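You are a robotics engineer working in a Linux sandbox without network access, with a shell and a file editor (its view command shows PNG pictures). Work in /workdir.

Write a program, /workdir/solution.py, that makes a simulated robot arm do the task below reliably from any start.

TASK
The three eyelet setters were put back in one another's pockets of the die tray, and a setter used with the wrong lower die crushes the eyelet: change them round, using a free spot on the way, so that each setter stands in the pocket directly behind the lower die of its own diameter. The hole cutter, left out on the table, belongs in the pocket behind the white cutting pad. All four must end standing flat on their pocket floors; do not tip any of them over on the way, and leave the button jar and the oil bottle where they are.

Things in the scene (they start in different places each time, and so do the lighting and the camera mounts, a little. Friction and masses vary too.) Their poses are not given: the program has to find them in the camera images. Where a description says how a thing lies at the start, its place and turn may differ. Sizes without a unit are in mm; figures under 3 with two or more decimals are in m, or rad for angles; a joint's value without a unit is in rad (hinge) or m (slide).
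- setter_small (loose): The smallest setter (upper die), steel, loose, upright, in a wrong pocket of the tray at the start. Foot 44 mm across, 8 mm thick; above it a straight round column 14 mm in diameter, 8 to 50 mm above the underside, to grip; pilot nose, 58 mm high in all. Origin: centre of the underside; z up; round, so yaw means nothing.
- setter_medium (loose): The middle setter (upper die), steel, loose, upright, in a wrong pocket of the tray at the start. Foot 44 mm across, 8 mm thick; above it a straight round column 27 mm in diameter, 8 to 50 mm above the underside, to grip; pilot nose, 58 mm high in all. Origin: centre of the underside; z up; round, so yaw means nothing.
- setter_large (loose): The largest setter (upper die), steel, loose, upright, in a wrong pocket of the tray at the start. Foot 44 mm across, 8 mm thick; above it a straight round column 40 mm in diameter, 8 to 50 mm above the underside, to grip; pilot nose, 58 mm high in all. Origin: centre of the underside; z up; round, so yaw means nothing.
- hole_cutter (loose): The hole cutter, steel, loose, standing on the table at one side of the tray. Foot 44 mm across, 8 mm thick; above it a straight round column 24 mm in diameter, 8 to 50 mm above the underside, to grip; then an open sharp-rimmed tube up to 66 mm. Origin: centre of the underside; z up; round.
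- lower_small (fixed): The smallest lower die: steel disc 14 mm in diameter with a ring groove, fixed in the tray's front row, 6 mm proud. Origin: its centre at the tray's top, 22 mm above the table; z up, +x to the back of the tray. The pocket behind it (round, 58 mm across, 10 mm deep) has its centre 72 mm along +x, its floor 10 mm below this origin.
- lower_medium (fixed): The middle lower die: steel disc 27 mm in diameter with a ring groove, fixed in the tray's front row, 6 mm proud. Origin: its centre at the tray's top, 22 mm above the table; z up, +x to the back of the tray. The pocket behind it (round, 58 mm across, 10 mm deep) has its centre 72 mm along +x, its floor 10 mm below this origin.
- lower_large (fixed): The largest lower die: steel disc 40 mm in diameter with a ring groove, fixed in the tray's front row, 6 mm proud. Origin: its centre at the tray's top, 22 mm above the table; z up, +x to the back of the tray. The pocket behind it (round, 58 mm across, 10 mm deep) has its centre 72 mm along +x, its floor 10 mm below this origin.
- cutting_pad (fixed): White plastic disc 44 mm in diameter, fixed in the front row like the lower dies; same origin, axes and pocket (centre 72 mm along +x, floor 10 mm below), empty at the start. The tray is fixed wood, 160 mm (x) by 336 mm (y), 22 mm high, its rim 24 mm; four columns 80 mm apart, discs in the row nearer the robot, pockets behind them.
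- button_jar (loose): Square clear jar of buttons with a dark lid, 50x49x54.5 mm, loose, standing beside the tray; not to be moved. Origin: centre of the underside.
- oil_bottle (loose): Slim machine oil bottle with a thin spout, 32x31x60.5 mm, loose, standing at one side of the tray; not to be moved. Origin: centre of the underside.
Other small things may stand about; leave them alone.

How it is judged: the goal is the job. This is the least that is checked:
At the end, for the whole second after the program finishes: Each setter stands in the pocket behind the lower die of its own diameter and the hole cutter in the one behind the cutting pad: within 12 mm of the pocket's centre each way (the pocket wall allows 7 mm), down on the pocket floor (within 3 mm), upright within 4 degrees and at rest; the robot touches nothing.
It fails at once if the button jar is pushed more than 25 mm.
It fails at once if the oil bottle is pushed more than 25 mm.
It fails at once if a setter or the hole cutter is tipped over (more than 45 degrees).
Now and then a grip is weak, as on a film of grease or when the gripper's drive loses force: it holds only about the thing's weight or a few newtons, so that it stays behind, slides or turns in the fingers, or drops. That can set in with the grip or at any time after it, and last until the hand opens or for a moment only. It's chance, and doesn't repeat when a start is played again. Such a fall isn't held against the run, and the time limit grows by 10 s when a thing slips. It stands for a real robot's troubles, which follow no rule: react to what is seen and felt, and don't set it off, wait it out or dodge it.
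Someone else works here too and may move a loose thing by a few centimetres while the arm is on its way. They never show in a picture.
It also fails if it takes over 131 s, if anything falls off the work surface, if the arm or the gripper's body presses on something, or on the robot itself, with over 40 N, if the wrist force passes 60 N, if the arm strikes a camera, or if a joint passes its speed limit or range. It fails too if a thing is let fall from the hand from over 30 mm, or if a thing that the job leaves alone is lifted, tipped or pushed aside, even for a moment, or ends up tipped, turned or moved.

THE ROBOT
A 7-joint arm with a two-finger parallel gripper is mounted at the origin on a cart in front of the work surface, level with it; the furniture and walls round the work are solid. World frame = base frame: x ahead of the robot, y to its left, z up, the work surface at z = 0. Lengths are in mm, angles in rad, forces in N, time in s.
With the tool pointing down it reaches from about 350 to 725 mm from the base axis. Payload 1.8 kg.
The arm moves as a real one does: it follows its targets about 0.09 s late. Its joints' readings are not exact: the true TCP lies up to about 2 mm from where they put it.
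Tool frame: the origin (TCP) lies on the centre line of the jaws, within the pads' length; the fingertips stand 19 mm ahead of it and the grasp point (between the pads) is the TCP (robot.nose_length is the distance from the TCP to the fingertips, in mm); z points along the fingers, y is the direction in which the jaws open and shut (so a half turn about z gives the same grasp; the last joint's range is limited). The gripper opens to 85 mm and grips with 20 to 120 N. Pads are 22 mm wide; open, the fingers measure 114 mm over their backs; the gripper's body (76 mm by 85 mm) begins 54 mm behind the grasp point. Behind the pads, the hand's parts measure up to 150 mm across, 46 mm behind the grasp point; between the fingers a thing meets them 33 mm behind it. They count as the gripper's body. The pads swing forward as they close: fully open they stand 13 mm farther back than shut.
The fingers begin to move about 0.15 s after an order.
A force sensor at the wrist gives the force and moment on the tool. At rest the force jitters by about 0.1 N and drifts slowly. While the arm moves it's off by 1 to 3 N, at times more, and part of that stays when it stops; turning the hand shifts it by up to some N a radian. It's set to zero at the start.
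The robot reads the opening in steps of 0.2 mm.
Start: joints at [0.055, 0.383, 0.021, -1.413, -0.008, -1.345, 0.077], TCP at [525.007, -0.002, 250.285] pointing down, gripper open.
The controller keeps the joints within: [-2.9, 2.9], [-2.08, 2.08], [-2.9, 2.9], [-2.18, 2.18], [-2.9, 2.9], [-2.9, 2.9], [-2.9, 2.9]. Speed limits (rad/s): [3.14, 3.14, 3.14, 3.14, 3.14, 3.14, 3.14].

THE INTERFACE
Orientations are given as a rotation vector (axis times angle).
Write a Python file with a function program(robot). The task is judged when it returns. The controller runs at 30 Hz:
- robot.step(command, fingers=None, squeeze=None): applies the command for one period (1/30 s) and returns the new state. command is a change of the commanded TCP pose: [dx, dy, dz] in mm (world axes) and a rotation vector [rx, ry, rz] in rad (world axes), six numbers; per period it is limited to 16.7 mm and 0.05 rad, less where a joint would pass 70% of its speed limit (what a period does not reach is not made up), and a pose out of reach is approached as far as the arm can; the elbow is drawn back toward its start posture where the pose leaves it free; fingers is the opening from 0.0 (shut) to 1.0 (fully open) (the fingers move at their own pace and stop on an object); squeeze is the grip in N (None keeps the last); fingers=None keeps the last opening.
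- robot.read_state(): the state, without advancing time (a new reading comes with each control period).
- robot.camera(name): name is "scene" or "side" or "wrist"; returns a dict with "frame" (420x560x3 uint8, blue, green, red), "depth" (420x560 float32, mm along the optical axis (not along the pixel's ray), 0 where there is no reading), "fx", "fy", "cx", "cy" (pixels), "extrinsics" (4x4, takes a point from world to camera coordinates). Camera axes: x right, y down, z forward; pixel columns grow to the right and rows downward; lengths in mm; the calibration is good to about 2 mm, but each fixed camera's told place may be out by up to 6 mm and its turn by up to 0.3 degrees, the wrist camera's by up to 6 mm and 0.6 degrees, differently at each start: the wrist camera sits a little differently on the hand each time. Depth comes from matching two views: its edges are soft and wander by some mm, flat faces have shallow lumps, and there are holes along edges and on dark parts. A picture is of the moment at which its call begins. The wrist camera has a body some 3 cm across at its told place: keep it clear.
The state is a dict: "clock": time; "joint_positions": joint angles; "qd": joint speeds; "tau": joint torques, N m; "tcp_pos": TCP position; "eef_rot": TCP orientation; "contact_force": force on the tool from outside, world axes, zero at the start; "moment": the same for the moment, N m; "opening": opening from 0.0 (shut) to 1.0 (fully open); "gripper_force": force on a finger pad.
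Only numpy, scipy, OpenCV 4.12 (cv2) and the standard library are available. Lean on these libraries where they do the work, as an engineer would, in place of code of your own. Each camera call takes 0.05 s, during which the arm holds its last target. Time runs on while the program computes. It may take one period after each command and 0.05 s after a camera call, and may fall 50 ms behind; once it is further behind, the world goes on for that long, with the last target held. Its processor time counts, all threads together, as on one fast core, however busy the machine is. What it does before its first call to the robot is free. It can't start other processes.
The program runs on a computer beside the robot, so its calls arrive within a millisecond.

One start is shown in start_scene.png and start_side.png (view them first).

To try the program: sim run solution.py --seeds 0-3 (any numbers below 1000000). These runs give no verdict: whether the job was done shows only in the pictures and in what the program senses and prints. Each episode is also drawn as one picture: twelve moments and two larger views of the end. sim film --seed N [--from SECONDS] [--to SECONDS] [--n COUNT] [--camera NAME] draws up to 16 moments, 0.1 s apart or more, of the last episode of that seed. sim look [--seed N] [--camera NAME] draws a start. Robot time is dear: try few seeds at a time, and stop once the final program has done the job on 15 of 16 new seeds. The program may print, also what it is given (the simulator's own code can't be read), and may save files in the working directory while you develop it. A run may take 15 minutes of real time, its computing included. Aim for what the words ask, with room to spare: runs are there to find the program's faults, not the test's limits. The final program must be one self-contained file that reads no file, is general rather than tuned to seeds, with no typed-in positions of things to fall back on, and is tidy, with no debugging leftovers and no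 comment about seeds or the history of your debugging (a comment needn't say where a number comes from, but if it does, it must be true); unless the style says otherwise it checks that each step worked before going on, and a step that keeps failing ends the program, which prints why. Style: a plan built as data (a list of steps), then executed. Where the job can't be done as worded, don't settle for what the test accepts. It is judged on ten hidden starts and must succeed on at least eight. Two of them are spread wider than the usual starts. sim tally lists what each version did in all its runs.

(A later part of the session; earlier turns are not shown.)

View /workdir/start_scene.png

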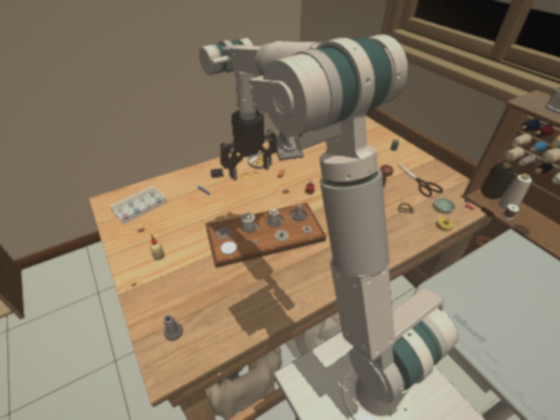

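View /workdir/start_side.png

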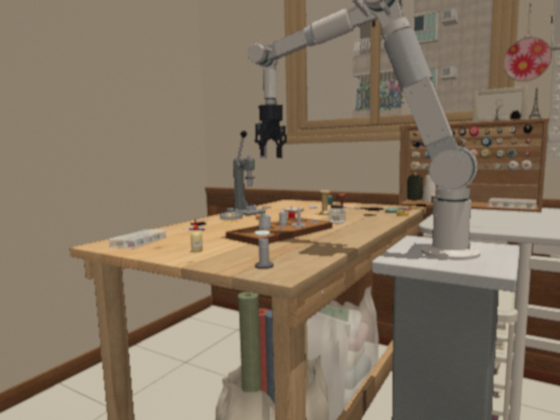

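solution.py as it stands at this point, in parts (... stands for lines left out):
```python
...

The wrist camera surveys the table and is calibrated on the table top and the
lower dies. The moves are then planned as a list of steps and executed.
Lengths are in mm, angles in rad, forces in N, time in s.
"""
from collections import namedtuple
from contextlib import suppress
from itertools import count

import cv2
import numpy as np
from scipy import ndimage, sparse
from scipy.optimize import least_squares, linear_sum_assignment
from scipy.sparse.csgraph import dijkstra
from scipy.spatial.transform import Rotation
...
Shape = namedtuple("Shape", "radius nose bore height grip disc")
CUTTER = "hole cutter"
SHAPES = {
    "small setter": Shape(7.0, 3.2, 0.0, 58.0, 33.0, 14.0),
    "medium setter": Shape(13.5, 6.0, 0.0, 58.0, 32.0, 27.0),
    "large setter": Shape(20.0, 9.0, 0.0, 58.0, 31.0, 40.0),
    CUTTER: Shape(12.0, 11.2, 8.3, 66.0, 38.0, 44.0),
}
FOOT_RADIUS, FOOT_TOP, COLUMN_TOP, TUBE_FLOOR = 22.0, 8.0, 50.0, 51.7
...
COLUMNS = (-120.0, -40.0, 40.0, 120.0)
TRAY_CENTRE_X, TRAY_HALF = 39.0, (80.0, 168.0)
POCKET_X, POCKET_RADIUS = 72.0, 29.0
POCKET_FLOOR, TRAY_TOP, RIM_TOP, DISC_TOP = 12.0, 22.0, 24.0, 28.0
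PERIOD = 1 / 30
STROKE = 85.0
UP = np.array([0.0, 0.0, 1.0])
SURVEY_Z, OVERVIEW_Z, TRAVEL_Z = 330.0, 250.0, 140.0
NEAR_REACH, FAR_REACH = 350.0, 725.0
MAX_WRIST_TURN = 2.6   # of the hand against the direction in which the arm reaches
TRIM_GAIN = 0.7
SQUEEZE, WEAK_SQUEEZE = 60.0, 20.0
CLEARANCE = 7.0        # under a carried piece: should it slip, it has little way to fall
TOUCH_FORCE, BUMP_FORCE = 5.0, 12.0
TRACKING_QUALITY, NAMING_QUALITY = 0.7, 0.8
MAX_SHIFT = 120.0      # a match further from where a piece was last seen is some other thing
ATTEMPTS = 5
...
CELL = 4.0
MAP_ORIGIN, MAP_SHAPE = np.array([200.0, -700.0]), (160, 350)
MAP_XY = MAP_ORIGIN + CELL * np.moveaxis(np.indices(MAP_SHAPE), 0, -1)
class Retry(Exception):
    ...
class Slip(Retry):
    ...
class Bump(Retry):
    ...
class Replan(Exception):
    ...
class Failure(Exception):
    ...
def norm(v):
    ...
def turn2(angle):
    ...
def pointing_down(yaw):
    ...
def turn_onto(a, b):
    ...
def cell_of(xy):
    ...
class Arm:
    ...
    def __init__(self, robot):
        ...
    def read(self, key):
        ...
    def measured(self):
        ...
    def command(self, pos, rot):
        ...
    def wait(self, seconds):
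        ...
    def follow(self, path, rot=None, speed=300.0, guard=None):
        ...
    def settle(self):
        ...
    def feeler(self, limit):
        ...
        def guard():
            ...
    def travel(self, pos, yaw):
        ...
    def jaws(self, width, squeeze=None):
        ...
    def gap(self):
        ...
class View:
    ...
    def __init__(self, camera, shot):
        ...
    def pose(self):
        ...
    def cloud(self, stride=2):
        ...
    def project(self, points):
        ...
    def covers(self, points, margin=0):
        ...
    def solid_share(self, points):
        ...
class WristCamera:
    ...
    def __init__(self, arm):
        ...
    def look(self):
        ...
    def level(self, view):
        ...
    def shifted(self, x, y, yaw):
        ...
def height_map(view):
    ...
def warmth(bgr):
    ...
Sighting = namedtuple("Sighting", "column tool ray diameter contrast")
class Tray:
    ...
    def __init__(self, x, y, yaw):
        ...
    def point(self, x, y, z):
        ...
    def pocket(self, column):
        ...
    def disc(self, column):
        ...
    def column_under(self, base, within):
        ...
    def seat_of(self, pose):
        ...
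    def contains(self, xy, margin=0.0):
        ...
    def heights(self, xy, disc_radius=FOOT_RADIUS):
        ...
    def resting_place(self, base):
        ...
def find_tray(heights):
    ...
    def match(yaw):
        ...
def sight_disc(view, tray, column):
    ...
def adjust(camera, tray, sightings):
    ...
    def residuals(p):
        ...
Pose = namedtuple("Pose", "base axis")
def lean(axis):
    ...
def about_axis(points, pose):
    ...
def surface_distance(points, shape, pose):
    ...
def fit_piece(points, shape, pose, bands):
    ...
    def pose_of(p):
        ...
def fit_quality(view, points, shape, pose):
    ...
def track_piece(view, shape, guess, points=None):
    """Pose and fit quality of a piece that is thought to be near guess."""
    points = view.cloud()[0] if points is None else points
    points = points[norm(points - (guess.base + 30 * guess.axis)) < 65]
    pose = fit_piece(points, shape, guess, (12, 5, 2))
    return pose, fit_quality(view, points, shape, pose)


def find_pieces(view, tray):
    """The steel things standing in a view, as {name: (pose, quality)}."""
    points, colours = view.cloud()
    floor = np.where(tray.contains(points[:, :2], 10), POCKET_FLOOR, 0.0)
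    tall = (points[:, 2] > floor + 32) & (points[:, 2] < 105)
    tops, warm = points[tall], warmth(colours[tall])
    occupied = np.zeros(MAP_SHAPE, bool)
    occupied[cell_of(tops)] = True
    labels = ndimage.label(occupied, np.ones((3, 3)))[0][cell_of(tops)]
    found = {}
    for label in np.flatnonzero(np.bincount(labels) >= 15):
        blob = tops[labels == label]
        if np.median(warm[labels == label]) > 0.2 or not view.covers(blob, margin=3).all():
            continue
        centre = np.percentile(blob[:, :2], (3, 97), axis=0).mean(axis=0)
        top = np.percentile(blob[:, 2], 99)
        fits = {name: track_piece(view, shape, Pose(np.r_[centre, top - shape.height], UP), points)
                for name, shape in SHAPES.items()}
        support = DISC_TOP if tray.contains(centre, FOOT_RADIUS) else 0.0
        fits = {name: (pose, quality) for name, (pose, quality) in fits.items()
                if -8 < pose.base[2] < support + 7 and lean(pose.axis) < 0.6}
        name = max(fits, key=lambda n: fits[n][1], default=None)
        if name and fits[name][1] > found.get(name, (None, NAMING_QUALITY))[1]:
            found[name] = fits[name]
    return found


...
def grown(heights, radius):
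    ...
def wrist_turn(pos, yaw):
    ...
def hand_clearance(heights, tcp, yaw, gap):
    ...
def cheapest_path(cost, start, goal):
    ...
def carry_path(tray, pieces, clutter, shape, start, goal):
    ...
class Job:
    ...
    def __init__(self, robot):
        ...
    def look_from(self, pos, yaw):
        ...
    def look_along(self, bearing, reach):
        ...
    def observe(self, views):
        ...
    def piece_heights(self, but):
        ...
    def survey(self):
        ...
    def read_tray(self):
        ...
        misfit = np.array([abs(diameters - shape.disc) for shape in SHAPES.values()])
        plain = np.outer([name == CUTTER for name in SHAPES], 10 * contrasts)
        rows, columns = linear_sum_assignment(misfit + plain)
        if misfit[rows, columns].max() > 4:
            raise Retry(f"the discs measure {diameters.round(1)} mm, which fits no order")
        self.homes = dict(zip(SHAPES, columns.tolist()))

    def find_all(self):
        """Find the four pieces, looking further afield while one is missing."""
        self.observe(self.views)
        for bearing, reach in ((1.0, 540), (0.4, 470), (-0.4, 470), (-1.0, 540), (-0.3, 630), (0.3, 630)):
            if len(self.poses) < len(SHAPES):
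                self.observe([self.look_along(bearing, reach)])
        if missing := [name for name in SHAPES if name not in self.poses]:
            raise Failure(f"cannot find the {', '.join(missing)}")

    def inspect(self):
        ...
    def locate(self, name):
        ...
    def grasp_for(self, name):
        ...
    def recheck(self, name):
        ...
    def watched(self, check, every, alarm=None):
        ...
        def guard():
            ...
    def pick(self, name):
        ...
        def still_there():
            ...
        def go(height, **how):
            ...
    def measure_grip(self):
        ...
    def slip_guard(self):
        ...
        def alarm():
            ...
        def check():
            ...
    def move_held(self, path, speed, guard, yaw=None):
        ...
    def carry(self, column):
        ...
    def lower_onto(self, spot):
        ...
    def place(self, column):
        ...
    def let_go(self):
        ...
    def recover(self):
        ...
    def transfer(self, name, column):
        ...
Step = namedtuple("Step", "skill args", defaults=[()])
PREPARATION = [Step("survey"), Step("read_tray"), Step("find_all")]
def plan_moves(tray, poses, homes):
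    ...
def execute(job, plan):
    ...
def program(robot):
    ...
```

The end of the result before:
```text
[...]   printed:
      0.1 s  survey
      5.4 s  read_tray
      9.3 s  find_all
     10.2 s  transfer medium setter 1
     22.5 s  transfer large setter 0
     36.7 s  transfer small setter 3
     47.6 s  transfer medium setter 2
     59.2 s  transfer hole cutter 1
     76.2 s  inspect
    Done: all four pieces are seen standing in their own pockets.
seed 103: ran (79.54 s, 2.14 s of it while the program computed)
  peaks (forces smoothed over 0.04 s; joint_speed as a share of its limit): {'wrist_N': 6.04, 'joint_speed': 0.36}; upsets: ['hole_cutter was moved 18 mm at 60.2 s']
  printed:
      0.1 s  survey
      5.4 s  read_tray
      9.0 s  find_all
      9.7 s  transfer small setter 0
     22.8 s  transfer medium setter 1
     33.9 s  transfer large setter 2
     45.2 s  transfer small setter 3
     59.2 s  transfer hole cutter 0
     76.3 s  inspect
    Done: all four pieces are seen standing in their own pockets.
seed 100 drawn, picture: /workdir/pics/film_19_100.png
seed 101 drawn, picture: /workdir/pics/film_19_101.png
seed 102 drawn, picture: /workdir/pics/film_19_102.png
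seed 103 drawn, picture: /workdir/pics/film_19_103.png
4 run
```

```bash
cd /workdir; for r in 104-107 108-111 112-115; do sim run solution.py --seeds $r; done > runs.txt 2>&1; grep -vE 'survey|read_tray|find_all|transfer|inspect|printed' runs.txt
```

```text
seed 104: ran (81.0 s, 2.4 s of it while the program computed)
  peaks (forces smoothed over 0.04 s; joint_speed as a share of its limit): {'wrist_N': 5.53, 'joint_speed': 0.37}
     33.6 s    attempt 1: the medium setter slipped in the fingers
    Done: all four pieces are seen standing in their own pockets.
seed 105: ran (81.18 s, 2.4 s of it while the program computed)
  peaks (forces smoothed over 0.04 s; joint_speed as a share of its limit): {'wrist_N': 6.83, 'joint_speed': 0.37}; upsets: ['hole_cutter was moved 29 mm at 40.8 s']
    Done: all four pieces are seen standing in their own pockets.
seed 106: ran (83.2 s, 2.4 s of it while the program computed)
  peaks (forces smoothed over 0.04 s; joint_speed as a share of its limit): {'wrist_N': 5.73, 'joint_speed': 0.36}
    Done: all four pieces are seen standing in their own pockets.
seed 107: ran (90.1 s, 2.85 s of it while the program computed)
  peaks (forces smoothed over 0.04 s; joint_speed as a share of its limit): {'wrist_N': 5.75, 'joint_speed': 0.37}
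     18.7 s    attempt 1: the small setter slipped in the fingers
    Done: all four pieces are seen standing in their own pockets.
seed 104 drawn, picture: /workdir/pics/film_23_104.png
seed 105 drawn, picture: /workdir/pics/film_23_105.png
seed 106 drawn, picture: /workdir/pics/film_23_106.png
seed 107 drawn, picture: /workdir/pics/film_23_107.png
4 run
seed 108: ran (85.63 s, 2.37 s of it while the program computed)
  peaks (forces smoothed over 0.04 s; joint_speed as a share of its limit): {'wrist_N': 8.16, 'joint_speed': 0.36}; upsets: ['hole_cutter was moved 27 mm at 20.7 s']
     43.9 s    attempt 1: the large setter slipped in the fingers
    Done: all four pieces are seen standing in their own pockets.
seed 109: ran (96.37 s, 3.46 s of it while the program computed)
  peaks (forces smoothed over 0.04 s; joint_speed as a share of its limit): {'wrist_N': 5.69, 'joint_speed': 0.37}
     18.9 s    attempt 1: the medium setter slipped in the fingers
     49.6 s    attempt 1: the small setter slipped in the fingers
    Done: all four pieces are seen standing in their own pockets.
seed 110: ran (78.88 s, 2.59 s of it while the program computed)
  peaks (forces smoothed over 0.04 s; joint_speed as a share of its limit): {'wrist_N': 5.22, 'joint_speed': 0.37}
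    Done: all four pieces are seen standing in their own pockets.
seed 111: ran (88.04 s, 2.89 s of it while the program computed)
  peaks (forces smoothed over 0.04 s; joint_speed as a share of its limit): {'wrist_N': 5.55, 'joint_speed': 0.36}
     30.3 s    attempt 1: the large setter slipped in the fingers
    Done: all four pieces are seen standing in their own pockets.
seed 108 drawn, picture: /workdir/pics/film_27_108.png
seed 109 drawn, picture: /workdir/pics/film_27_109.png
seed 110 drawn, picture: /workdir/pics/film_27_110.png
seed 111 drawn, picture: /workdir/pics/film_27_111.png
4 run
seed 112: ran (95.04 s, 2.64 s of it while the program computed)
  peaks (forces smoothed over 0.04 s; joint_speed as a share of its limit): {'wrist_N': 7.02, 'joint_speed': 0.39}
    Done: all four pieces are seen standing in their own pockets.
seed 113: ran (85.13 s, 2.38 s of it while the program computed)
  peaks (forces smoothed over 0.04 s; joint_speed as a share of its limit): {'wrist_N': 6.53, 'joint_speed': 0.36}
    Done: all four pieces are seen standing in their own pockets.
seed 114: ran (79.93 s, 2.19 s of it while the program computed)
  peaks (forces smoothed over 0.04 s; joint_speed as a share of its limit): {'wrist_N': 5.36, 'joint_speed': 0.36}
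    Done: all four pieces are seen standing in their own pockets.
seed 115: ran (80.85 s, 2.37 s of it while the program computed)
  peaks (forces smoothed over 0.04 s; joint_speed as a share of its limit): {'wrist_N': 5.44, 'joint_speed': 0.36}
    Done: all four pieces are seen standing in their own pockets.
seed 112 drawn, picture: /workdir/pics/film_31_112.png
seed 113 drawn, picture: /workdir/pics/film_31_113.png
seed 114 drawn, picture: /workdir/pics/film_31_114.png
seed 115 drawn, picture: /workdir/pics/film_31_115.png
4 run
```

```bash
cd /workdir; grep -A13 'seed 112: ran' runs.txt; python3 -c "
import cv2,numpy as np,glob
F=[cv2.imread(glob.glob(f'pics/film_*_{s}.png')[0]) for s in range(100,116)]
g=lambda L:np.vstack([np.hstack(L[i:i+4]) for i in range(0,16,4)])
cv2.imwrite('m.png',g([cv2.resize(f[675:,:600],(440,330),interpolation=cv2.INTER_AREA) for f in F]))
cv2.imwrite('n.png',g([cv2.resize(f[820:1000,630:1070],(484,198)) for f in F]))"; sim tally; sim film --seed 112 --from 68 --to 92 --n 16 --camera side
```

View /workdir/m.png

View /workdir/n.png

View /workdir/pics/film_31_112.png

```text
seed 112: ran (95.04 s, 2.64 s of it while the program computed)
  peaks (forces smoothed over 0.04 s; joint_speed as a share of its limit): {'wrist_N': 7.02, 'joint_speed': 0.39}
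  printed:
      0.1 s  survey
      5.4 s  read_tray
      9.2 s  find_all
     21.8 s  transfer small setter 0
     38.0 s  transfer medium setter 3
     50.1 s  transfer large setter 2
     64.0 s  transfer small setter 1
     75.6 s  transfer hole cutter 0
     91.8 s  inspect
    Done: all four pieces are seen standing in their own pockets.
seed 113: ran (85.13 s, 2.38 s of it while the program computed)
version 1, probe.py: 3 runs, on seeds 0-2; peak wrist force 2 N, highest fall 0 mm, largest shift of a thing to be left alone 0 mm
version 2, probe.py: 2 runs, on seeds 0-1; peak wrist force 4 N, highest fall 0 mm, largest shift of a thing to be left alone 0 mm
version 3, dev.py: 2 runs, on seeds 0-1; peak wrist force 7 N, highest fall 0 mm, largest shift of a thing to be left alone 0 mm
version 4, dev.py: 4 runs, on seeds 2-5; peak wrist force 7 N, highest fall 0 mm, largest shift of a thing to be left alone 0 mm
version 5, dev.py: 2 runs, on seeds 6-7; peak wrist force 8 N, highest fall 15 mm, largest shift of a thing to be left alone 0 mm
version 6, dev.py: 2 runs, on seeds 6-7; peak wrist force 7 N, highest fall 7 mm, largest shift of a thing to be left alone 0 mm
version 7, solution.py as it stands: 16 runs, on seeds 100-115; peak wrist force 8 N, highest fall 0 mm, largest shift of a thing to be left alone 0 mm
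picture: /workdir/pics/part_0_112.png
```

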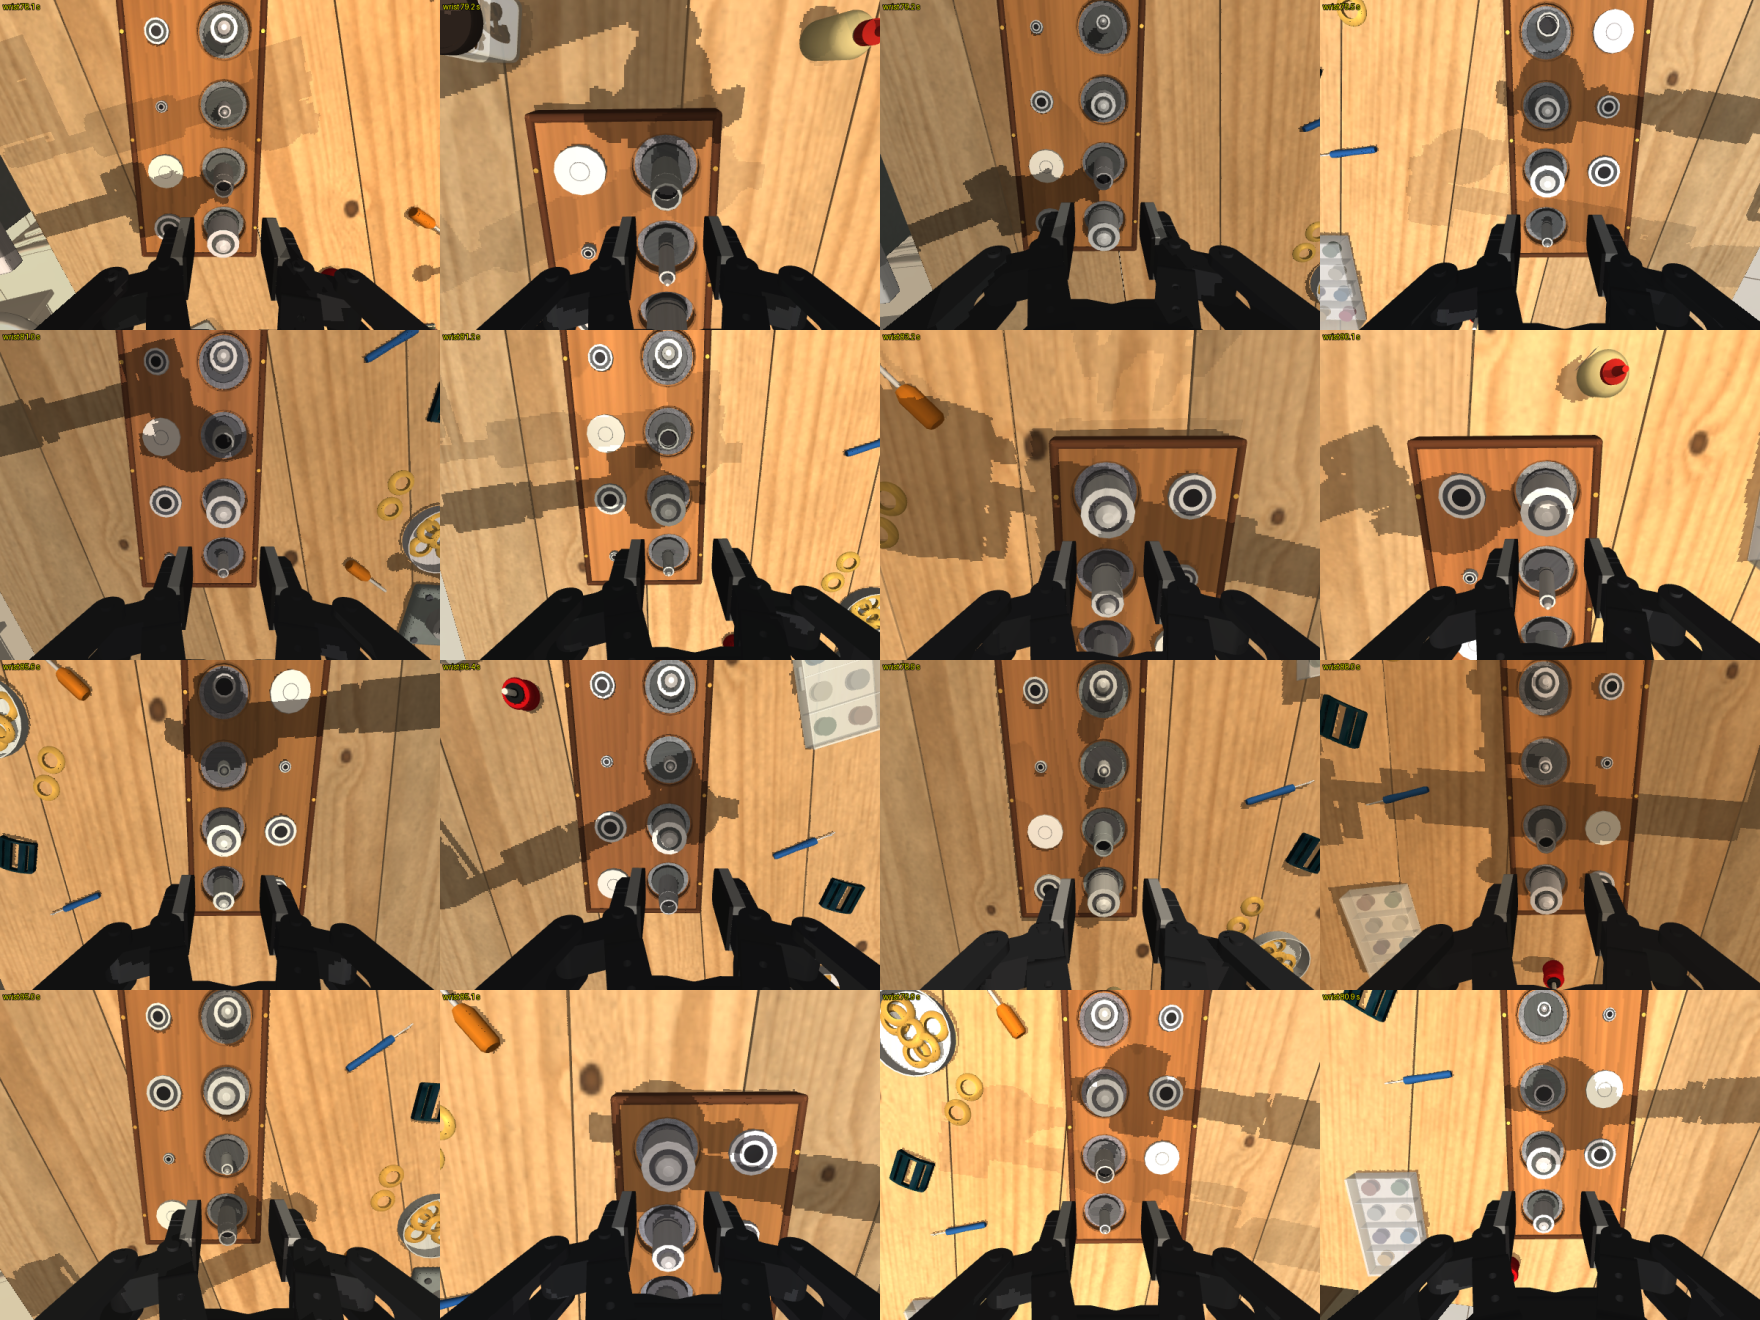

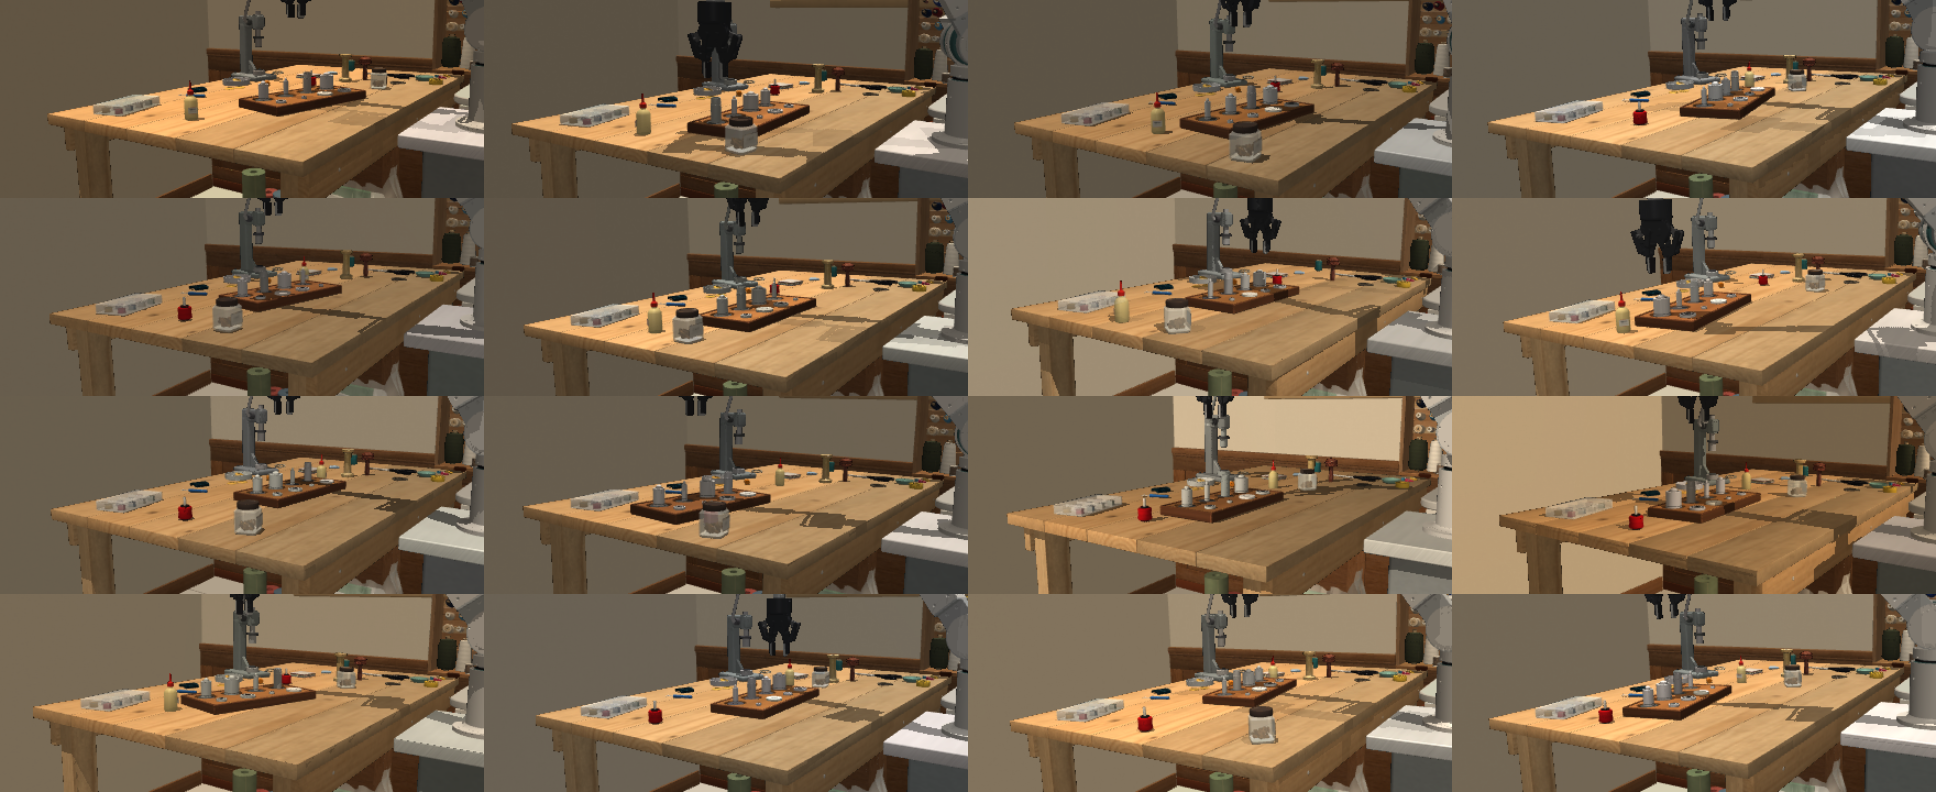

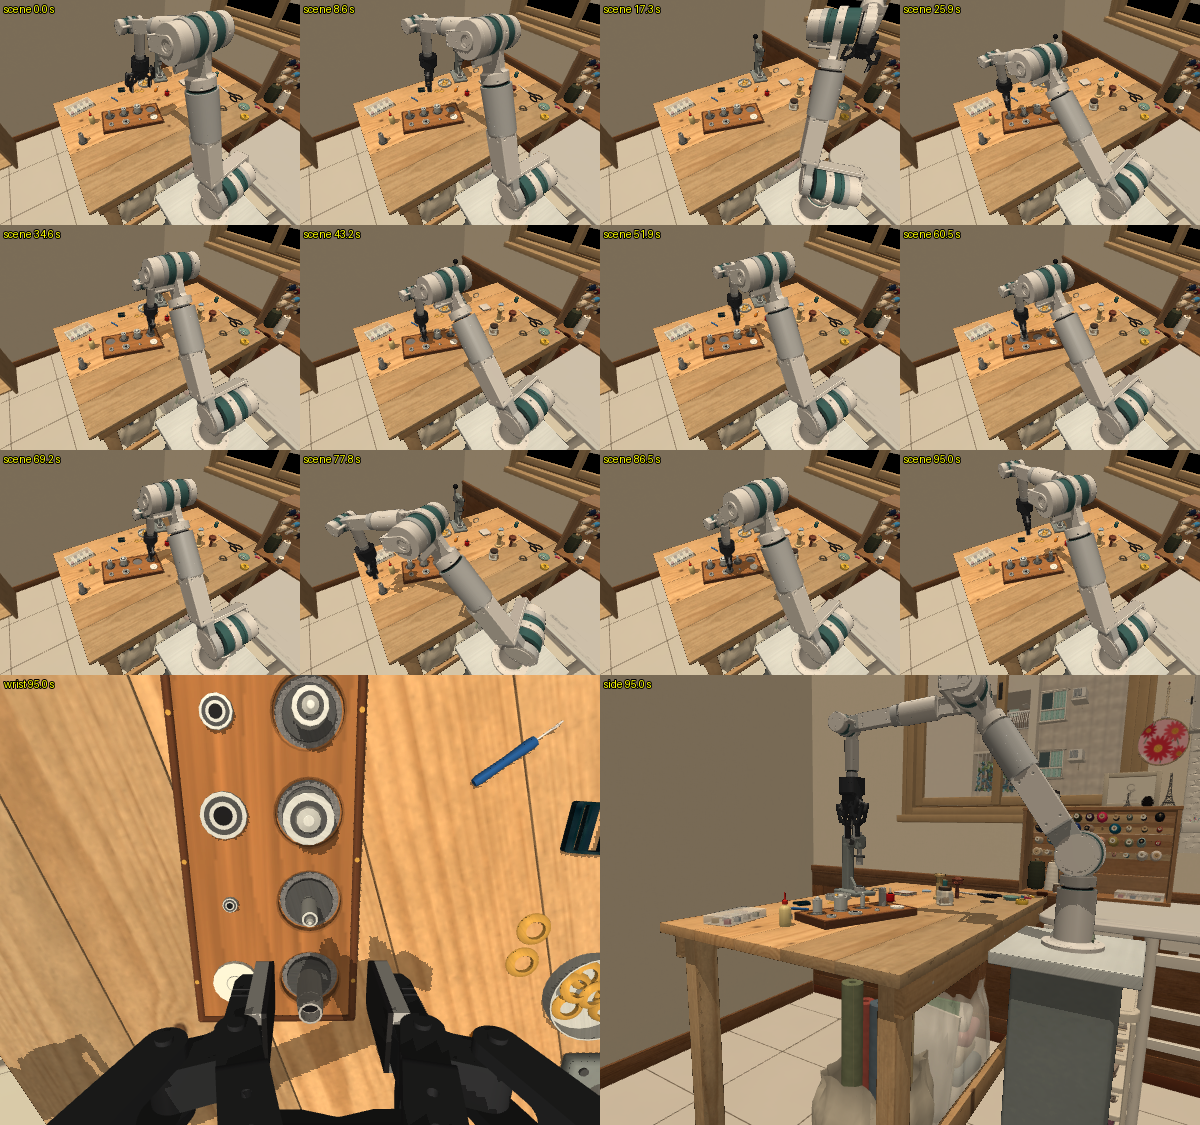

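```bash
cd /workdir; grep -A1 find_all runs.txt | grep transfer | cut -c1-12 | tr '\n' ' '; cat solution.py > probe.py; cat >> probe.py <<'E'

import pickle
def program(robot):
    job=Job(robot);execute(job,PREPARATION[:2])
    pickle.dump((job.camera.mount,(*job.tray.origin,job.tray.yaw),[{k:x for k,x in vars(v).items() if k!='camera'} for v in job.views]),open('data/s.pkl','wb'))
E
sim run probe.py --seeds 112; cat > g.py <<'E'
from solution import *
import pickle,types,solution as S
S.NAMING_QUALITY=0.3
mount,tr,vs=pickle.load(open('data/s.pkl','rb'));tray=Tray(*tr);print(tr,[tray.pocket(c).round() for c in range(4)])
ims=[]
for d in vs:
    v=View.__new__(View);v.__dict__.update(d);v.camera=types.SimpleNamespace(mount=mount)
    P,C=v.cloud();k=(norm(P[:,:2]-tray.pocket(3)[:2])<30)&(P[:,2]>44)
    print(k.sum(),np.median(warmth(C[k])) if k.any() else 0,' '.join(f'{n[:5]}{p.base.round()} q{q:.2f}' for n,(p,q) in find_pieces(v,tray).items()));ims.append(v.frame)
cv2.imwrite('m.png',np.vstack([np.hstack(ims[:3]),np.hstack(ims[3:]+[0*ims[0]])]))
E
python3 g.py
```

View /workdir/m.png

```text
      9.8 s       10.0 s        9.7 s       10.3 s        9.6 s       10.8 s       10.2 s       10.3 s       21.8 s       12.5 s        9.5 s       10.1 s  seed 112: ran (10.51 s, 0.19 s of it while the program computed)
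  peaks (forces smoothed over 0.04 s; joint_speed as a share of its limit): {'wrist_N': 3.25, 'joint_speed': 0.37}
  printed:
      0.1 s  survey
      5.4 s  read_tray
seed 112 drawn, picture: /workdir/pics/film_32_112.png
1 run
(np.float64(556.7464999134962), np.float64(48.50874911652078), np.float64(-0.28994819462366944)) [array([591., -87.,  12.]), array([614., -10.,  12.]), array([637.,  66.,  12.]), array([660., 143.,  12.])]
53 0.03787879 hole [580. 337.  -7.] q0.74 small[659. 145.  11.] q0.99
45 0.03880597 large[617. -10.  11.] q0.98 mediu[637.  66.  12.] q0.97 small[659. 147.  12.] q0.96
0 0 small[ 652. -276.   -3.] q0.31
81 0.037037037 large[616. -10.  12.] q0.99 mediu[637.  66.  12.] q1.00 small[659. 147.  13.] q1.00
67 0.035 large[616. -10.  12.] q1.00 mediu[638.  66.  12.] q1.00
```

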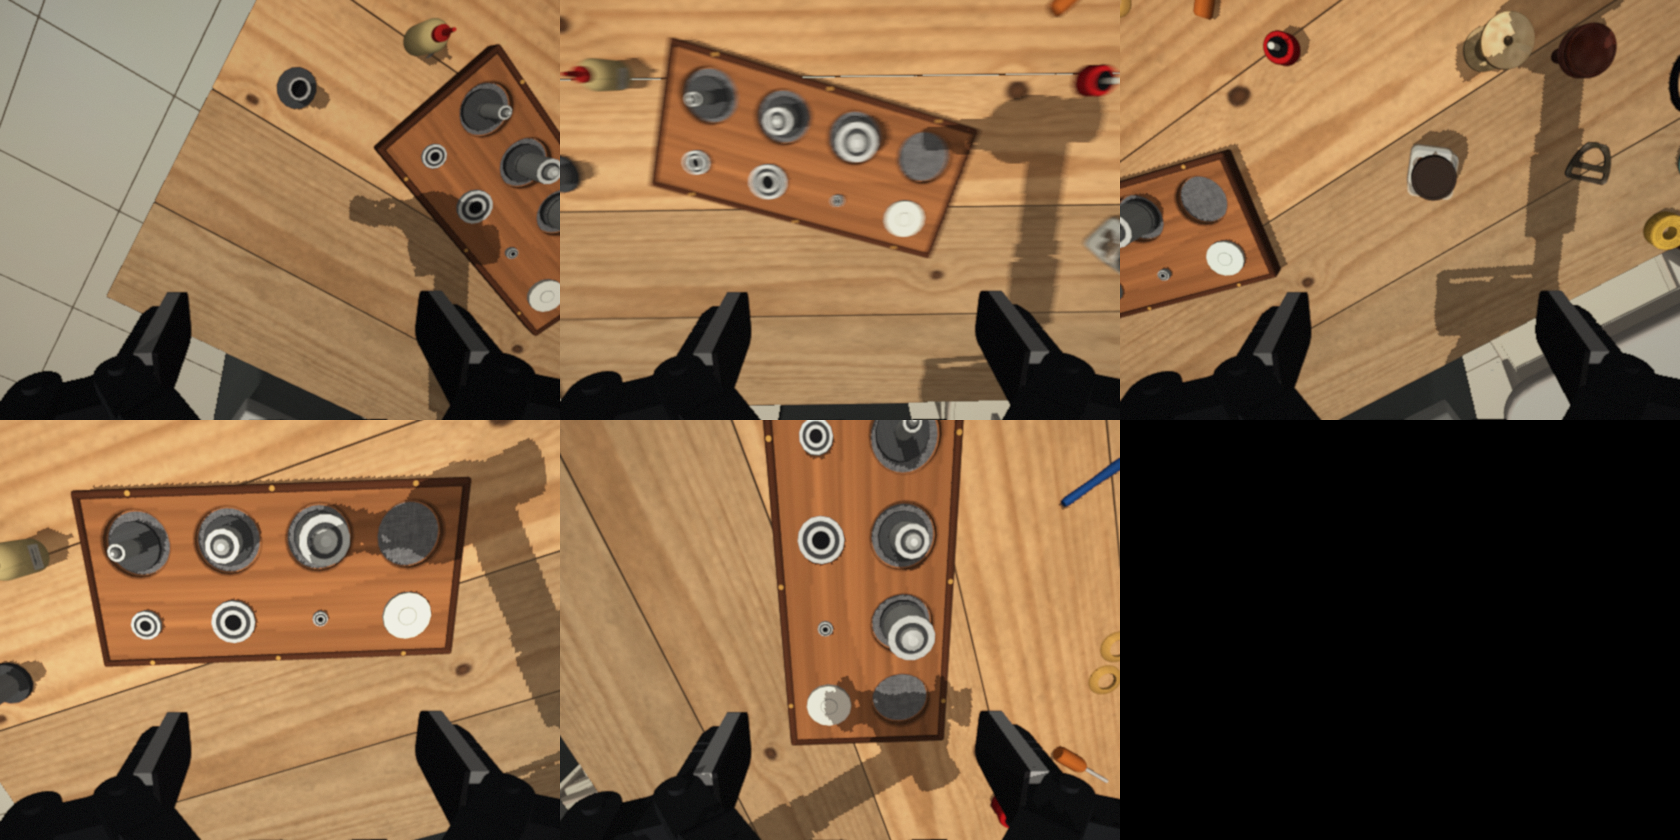

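```bash
cd /workdir; python3 - <<'E'
s=open('solution.py').read()
def between(a,b,new):
    global s
    i=s.index(a);j=s.index(b,i);s=s[:i]+new+s[j:]
between("def find_pieces","        fits = {name: track_piece",'''def steel_things(view, tray):
    """Centre and top height of each grey thing that stands whole in a view."""
    points, colours = view.cloud()
    floor = np.where(tray.contains(points[:, :2], 10), POCKET_FLOOR, 0.0)
    tall = (points[:, 2] > floor + 32) & (points[:, 2] < 105)
    tops, warm = points[tall], warmth(colours[tall])
    occupied = np.zeros(MAP_SHAPE, bool)
    occupied[cell_of(tops)] = True
    labels = ndimage.label(occupied, np.ones((3, 3)))[0][cell_of(tops)]
    for label in np.flatnonzero(np.bincount(labels) >= 5):
        blob = tops[labels == label]
        if np.median(warm[labels == label]) < 0.2 and view.covers(blob, margin=3).all():
            yield np.percentile(blob[:, :2], (3, 97), axis=0).mean(axis=0), np.percentile(blob[:, 2], 99)


def find_pieces(view, tray):
    """The pieces recognised in a view, as {name: (pose, quality)}."""
    points = view.cloud()[0]
    found = {}
    for centre, top in steel_things(view, tray):
''')
between("    def find_all","        if missing :=",'''    def further_views(self):
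        """Close views of the grey things not yet recognised, then of the rest of the table."""
        sweep = ((1.0, 540), (0.3, 630), (0.4, 470), (-0.4, 470), (-0.3, 630), (-1.0, 540))
        tried = []
        for view in chain(self.views, (self.look_along(*place) for place in sweep)):
            if view not in self.views:
                yield view
            for centre, top in steel_things(view, self.tray):
                known = tried + [pose.base[:2] for pose in self.poses.values()]
                if (top < 85 and NEAR_REACH - 20 < norm(centre) < FAR_REACH + 20
                        and all(norm(centre - place) > 35 for place in known)):
                    tried.append(centre)
                    yield self.look_from(np.r_[centre, TRAVEL_Z], np.arctan2(centre[1], centre[0]))

    def find_all(self):
        """Find the four pieces, looking further while one is missing."""
        self.observe(self.views)
        further = self.further_views()
        while len(self.poses) < len(SHAPES) and (view := next(further, None)):
            self.observe([view])
''')
s=s.replace("import count","import chain, count")
open('solution.py','w').write(s)
E
python3 g.py; cat solution.py > probe.py; cat >> probe.py <<'E'

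def program(robot):
    job=Job(robot);execute(job,PREPARATION);print({n:p.base.round() for n,p in job.poses.items()})
E
sim run probe.py --seeds 112-113
```

```text
(np.float64(556.7464999134962), np.float64(48.50874911652078), np.float64(-0.28994819462366944)) [array([591., -87.,  12.]), array([614., -10.,  12.]), array([637.,  66.,  12.]), array([660., 143.,  12.])]
53 0.03787879 hole [580. 337.  -7.] q0.74 small[659. 145.  11.] q0.99
45 0.03880597 large[617. -10.  11.] q0.98 mediu[637.  66.  12.] q0.97 small[659. 147.  12.] q0.96
0 0 small[ 652. -276.   -3.] q0.31
81 0.037037037 large[616. -10.  12.] q0.99 mediu[637.  66.  12.] q1.00 small[659. 147.  13.] q1.00
67 0.035 large[616. -10.  12.] q1.00 mediu[638.  66.  12.] q1.00
seed 112: ran (13.12 s, 1.12 s of it while the program computed)
  peaks (forces smoothed over 0.04 s; joint_speed as a share of its limit): {'wrist_N': 3.25, 'joint_speed': 0.37}
  printed:
      0.1 s  survey
      5.4 s  read_tray
      9.2 s  find_all
    {'small setter': array([659., 147.,  13.]), 'large setter': array([617., -10.,  12.]), 'medium setter': array([637.,  66.,  12.]), 'hole cutter': array([575., 330.,   1.])}
seed 113: ran (13.65 s, 1.18 s of it while the program computed)
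  peaks (forces smoothed over 0.04 s; joint_speed as a share of its limit): {'wrist_N': 3.25, 'joint_speed': 0.36}
  printed:
      0.1 s  survey
      5.4 s  read_tray
      8.9 s  find_all
    {'large setter': array([578., 100.,  12.]), 'medium setter': array([ 592., -135.,   12.]), 'small setter': array([591., -54.,  10.]), 'hole cutter': array([516., 350.,   0.])}
seed 112 drawn, picture: /workdir/pics/film_34_112.png
seed 113 drawn, picture: /workdir/pics/film_34_113.png
2 run
```

```bash
cd /workdir; for r in 200-203 204-207 208-211 212-215; do sim run solution.py --seeds $r; done > runs2.txt 2>&1; grep -vE 'survey|read_tray|find_all|transfer [a-z]+ [a-z]+ [0-9]|inspect|printed|drawn' runs2.txt; grep -A1 find_all runs2.txt | grep transfer | cut -c1-12 | tr '\n' ' '; sim tally | tail -1; python3 -c "
import cv2,numpy as np,glob
F=[cv2.imread(glob.glob(f'pics/film_*_{s}.png')[0]) for s in range(200,216)]
g=lambda L:np.vstack([np.hstack(L[i:i+4]) for i in range(0,16,4)])
cv2.imwrite('m.png',g([np.vstack([cv2.resize(f[675:1075,:600],(440,293),interpolation=cv2.INTER_AREA),f[850:980,630:1070]]) for f in F]))"
```

View /workdir/m.png

```text
seed 200: ran (78.03 s, 2.43 s of it while the program computed)
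  peaks (forces smoothed over 0.04 s; joint_speed as a share of its limit): {'wrist_N': 5.8, 'joint_speed': 0.37}
    Done: all four pieces are seen standing in their own pockets.
seed 201: ran (81.58 s, 2.45 s of it while the program computed)
  peaks (forces smoothed over 0.04 s; joint_speed as a share of its limit): {'wrist_N': 7.57, 'joint_speed': 0.36}
    Done: all four pieces are seen standing in their own pockets.
seed 202: ran (79.12 s, 2.42 s of it while the program computed)
  peaks (forces smoothed over 0.04 s; joint_speed as a share of its limit): {'wrist_N': 5.97, 'joint_speed': 0.37}
    Done: all four pieces are seen standing in their own pockets.
seed 203: ran (79.04 s, 2.52 s of it while the program computed)
  peaks (forces smoothed over 0.04 s; joint_speed as a share of its limit): {'wrist_N': 7.09, 'joint_speed': 0.38}; upsets: ['hole_cutter was moved 23 mm at 62.3 s']
    Done: all four pieces are seen standing in their own pockets.
4 run
seed 204: ran (85.94 s, 2.56 s of it while the program computed)
  peaks (forces smoothed over 0.04 s; joint_speed as a share of its limit): {'wrist_N': 7.02, 'joint_speed': 0.38}
     29.4 s    attempt 1: the medium setter slipped in the fingers
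    Done: all four pieces are seen standing in their own pockets.
seed 205: ran (92.86 s, 2.91 s of it while the program computed)
  peaks (forces smoothed over 0.04 s; joint_speed as a share of its limit): {'wrist_N': 5.84, 'joint_speed': 0.37}; upsets: ['hole_cutter was moved 21 mm at 61.2 s']
     67.2 s    attempt 1: the hole cutter slipped in the fingers
    Done: all four pieces are seen standing in their own pockets.
seed 206: ran (79.63 s, 2.55 s of it while the program computed)
  peaks (forces smoothed over 0.04 s; joint_speed as a share of its limit): {'wrist_N': 6.8, 'joint_speed': 0.36}; upsets: ['hole_cutter was moved 22 mm at 15.0 s']
    Done: all four pieces are seen standing in their own pockets.
seed 207: ran (88.47 s, 2.55 s of it while the program computed)
  peaks (forces smoothed over 0.04 s; joint_speed as a share of its limit): {'wrist_N': 5.71, 'joint_speed': 0.37}; upsets: ['hole_cutter was moved 16 mm at 33.4 s']
     18.2 s    attempt 1: the medium setter slipped in the fingers
    Done: all four pieces are seen standing in their own pockets.
4 run
seed 208: ran (90.9 s, 2.78 s of it while the program computed)
  peaks (forces smoothed over 0.04 s; joint_speed as a share of its limit): {'wrist_N': 5.2, 'joint_speed': 0.36}
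     42.8 s    attempt 1: the small setter slipped in the fingers
    Done: all four pieces are seen standing in their own pockets.
seed 209: ran (79.47 s, 2.18 s of it while the program computed)
  peaks (forces smoothed over 0.04 s; joint_speed as a share of its limit): {'wrist_N': 5.4, 'joint_speed': 0.36}
    Done: all four pieces are seen standing in their own pockets.
seed 210: ran (78.61 s, 2.44 s of it while the program computed)
  peaks (forces smoothed over 0.04 s; joint_speed as a share of its limit): {'wrist_N': 7.34, 'joint_speed': 0.37}; upsets: ['hole_cutter was moved 23 mm at 20.1 s']
    Done: all four pieces are seen standing in their own pockets.
seed 211: ran (99.74 s, 3.04 s of it while the program computed)
  peaks (forces smoothed over 0.04 s; joint_speed as a share of its limit): {'wrist_N': 7.36, 'joint_speed': 0.36}; upsets: ['hole_cutter was moved 22 mm at 79.7 s']
     42.5 s    attempt 1: the large setter slipped in the fingers
     64.3 s    attempt 1: the small setter slipped in the fingers
    Done: all four pieces are seen standing in their own pockets.
4 run
seed 212: ran (83.09 s, 2.58 s of it while the program computed)
  peaks (forces smoothed over 0.04 s; joint_speed as a share of its limit): {'wrist_N': 5.59, 'joint_speed': 0.36}
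    Done: all four pieces are seen standing in their own pockets.
seed 213: ran (90.47 s, 2.54 s of it while the program computed)
  peaks (forces smoothed over 0.04 s; joint_speed as a share of its limit): {'wrist_N': 5.76, 'joint_speed': 0.37}
     42.4 s    attempt 1: the large setter slipped in the fingers
    Done: all four pieces are seen standing in their own pockets.
seed 214: ran (81.83 s, 2.62 s of it while the program computed)
  peaks (forces smoothed over 0.04 s; joint_speed as a share of its limit): {'wrist_N': 7.82, 'joint_speed': 0.37}; upsets: ['hole_cutter was moved 24 mm at 61.9 s']
    Done: all four pieces are seen standing in their own pockets.
seed 215: ran (82.68 s, 2.33 s of it while the program computed)
  peaks (forces smoothed over 0.04 s; joint_speed as a share of its limit): {'wrist_N': 5.58, 'joint_speed': 0.36}; upsets: ['hole_cutter was moved 25 mm at 28.4 s']
    Done: all four pieces are seen standing in their own pockets.
4 run
     10.0 s        9.8 s       10.1 s        9.9 s        9.9 s       10.4 s        9.7 s       10.2 s        9.8 s        9.8 s       10.0 s        9.8 s        9.9 s        9.8 s        9.9 s        9.9 s  version 10, solution.py as it stands: 16 runs, on seeds 200-215; peak wrist force 8 N, highest fall 0 mm, largest shift of a thing to be left alone 0 mm
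```

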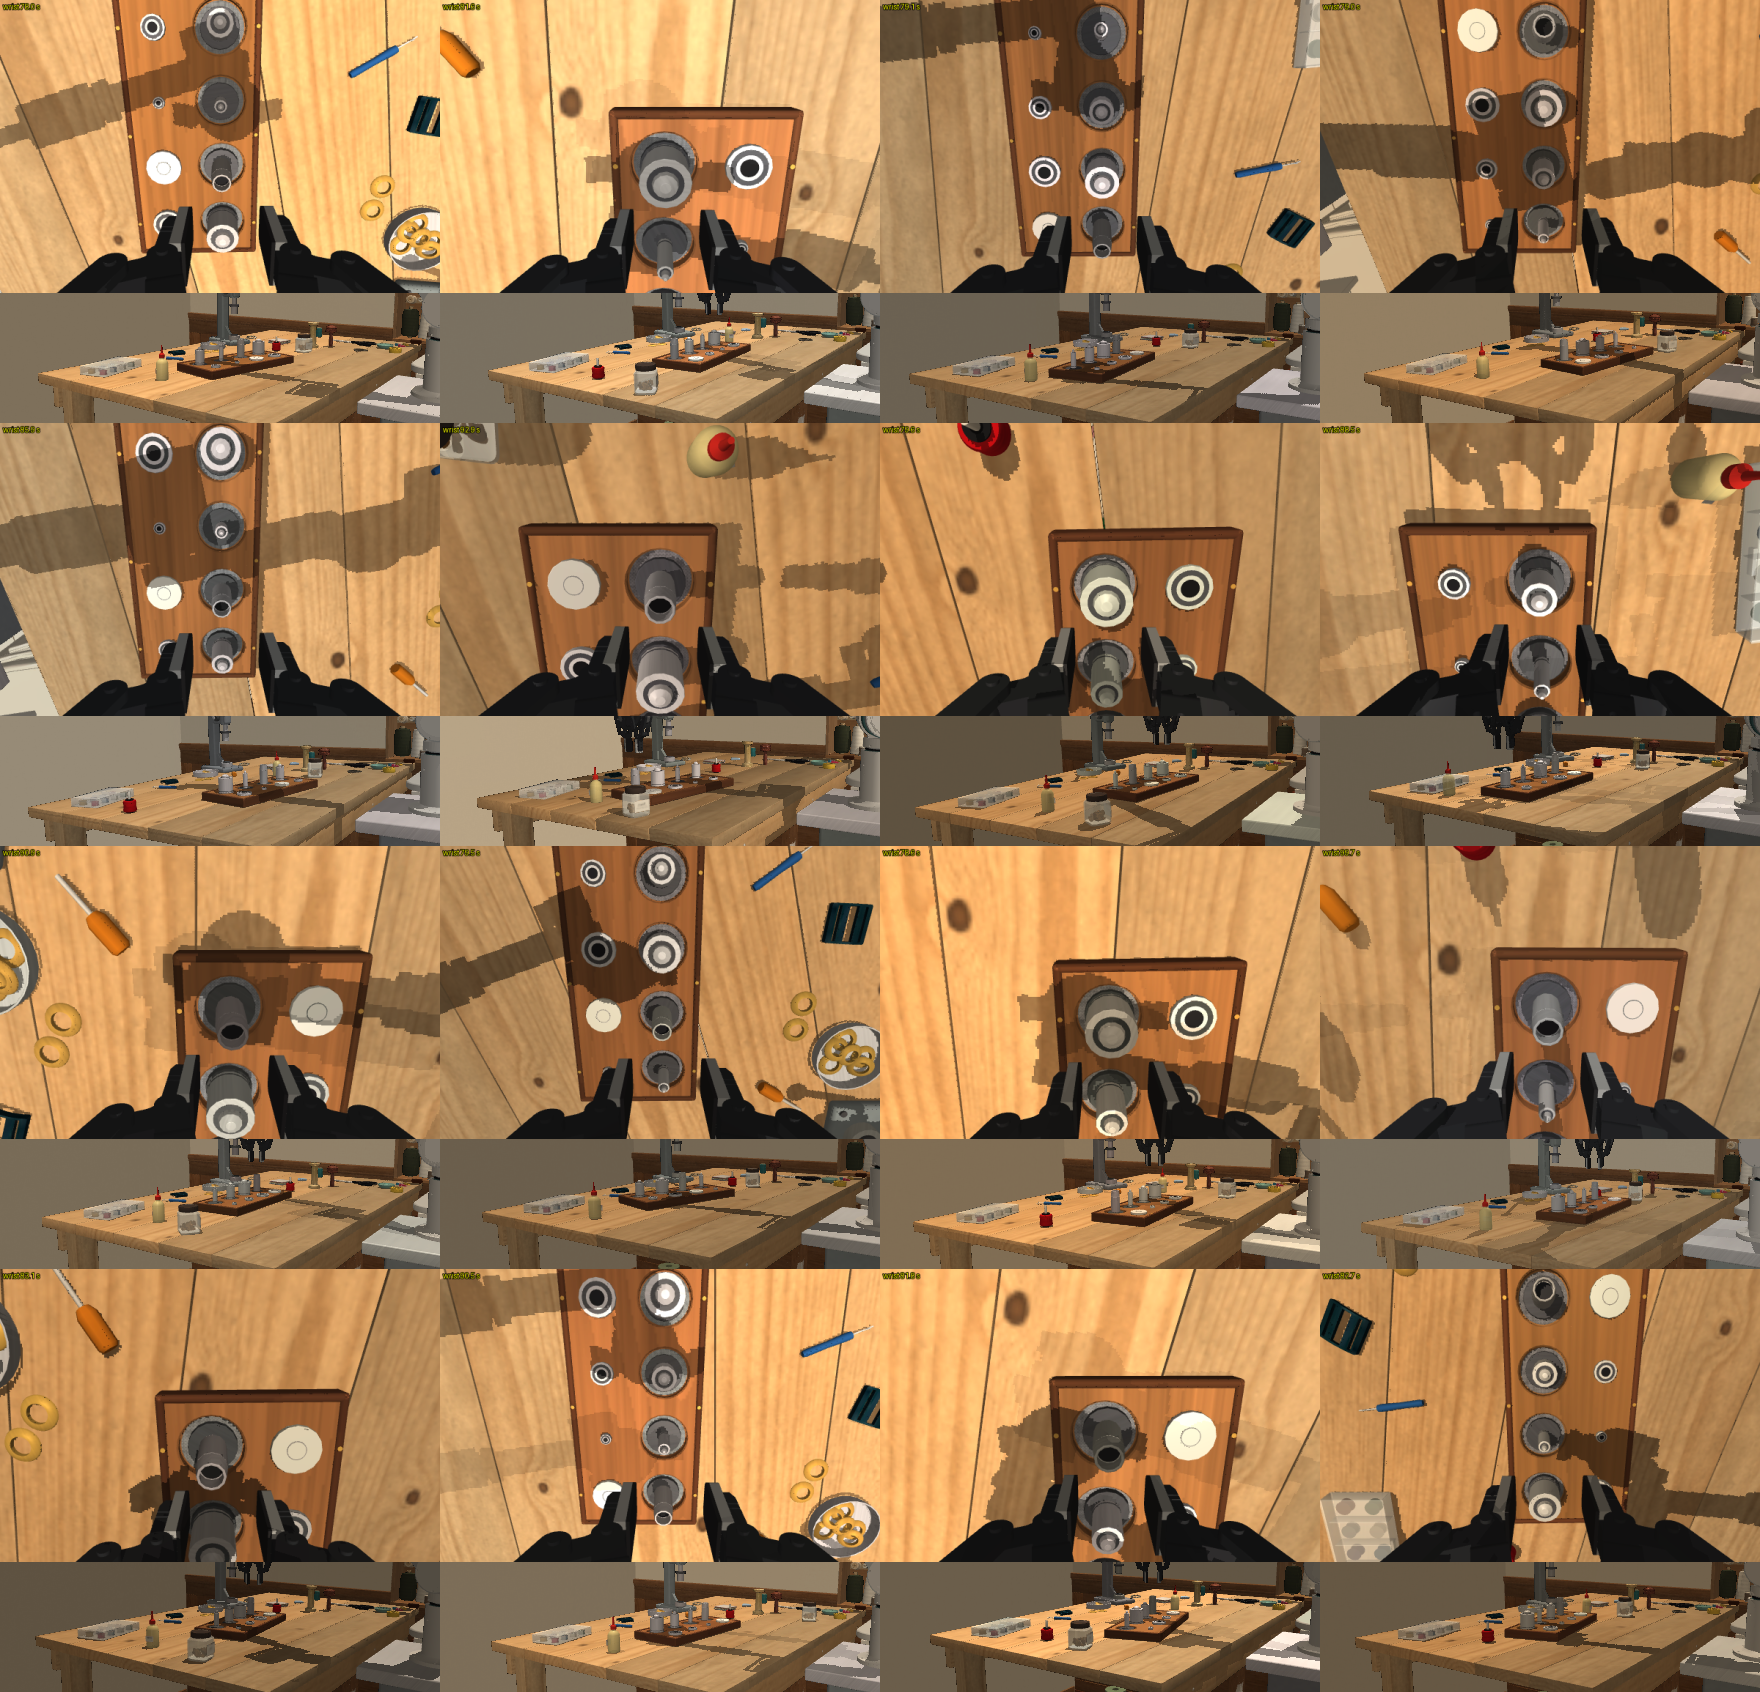

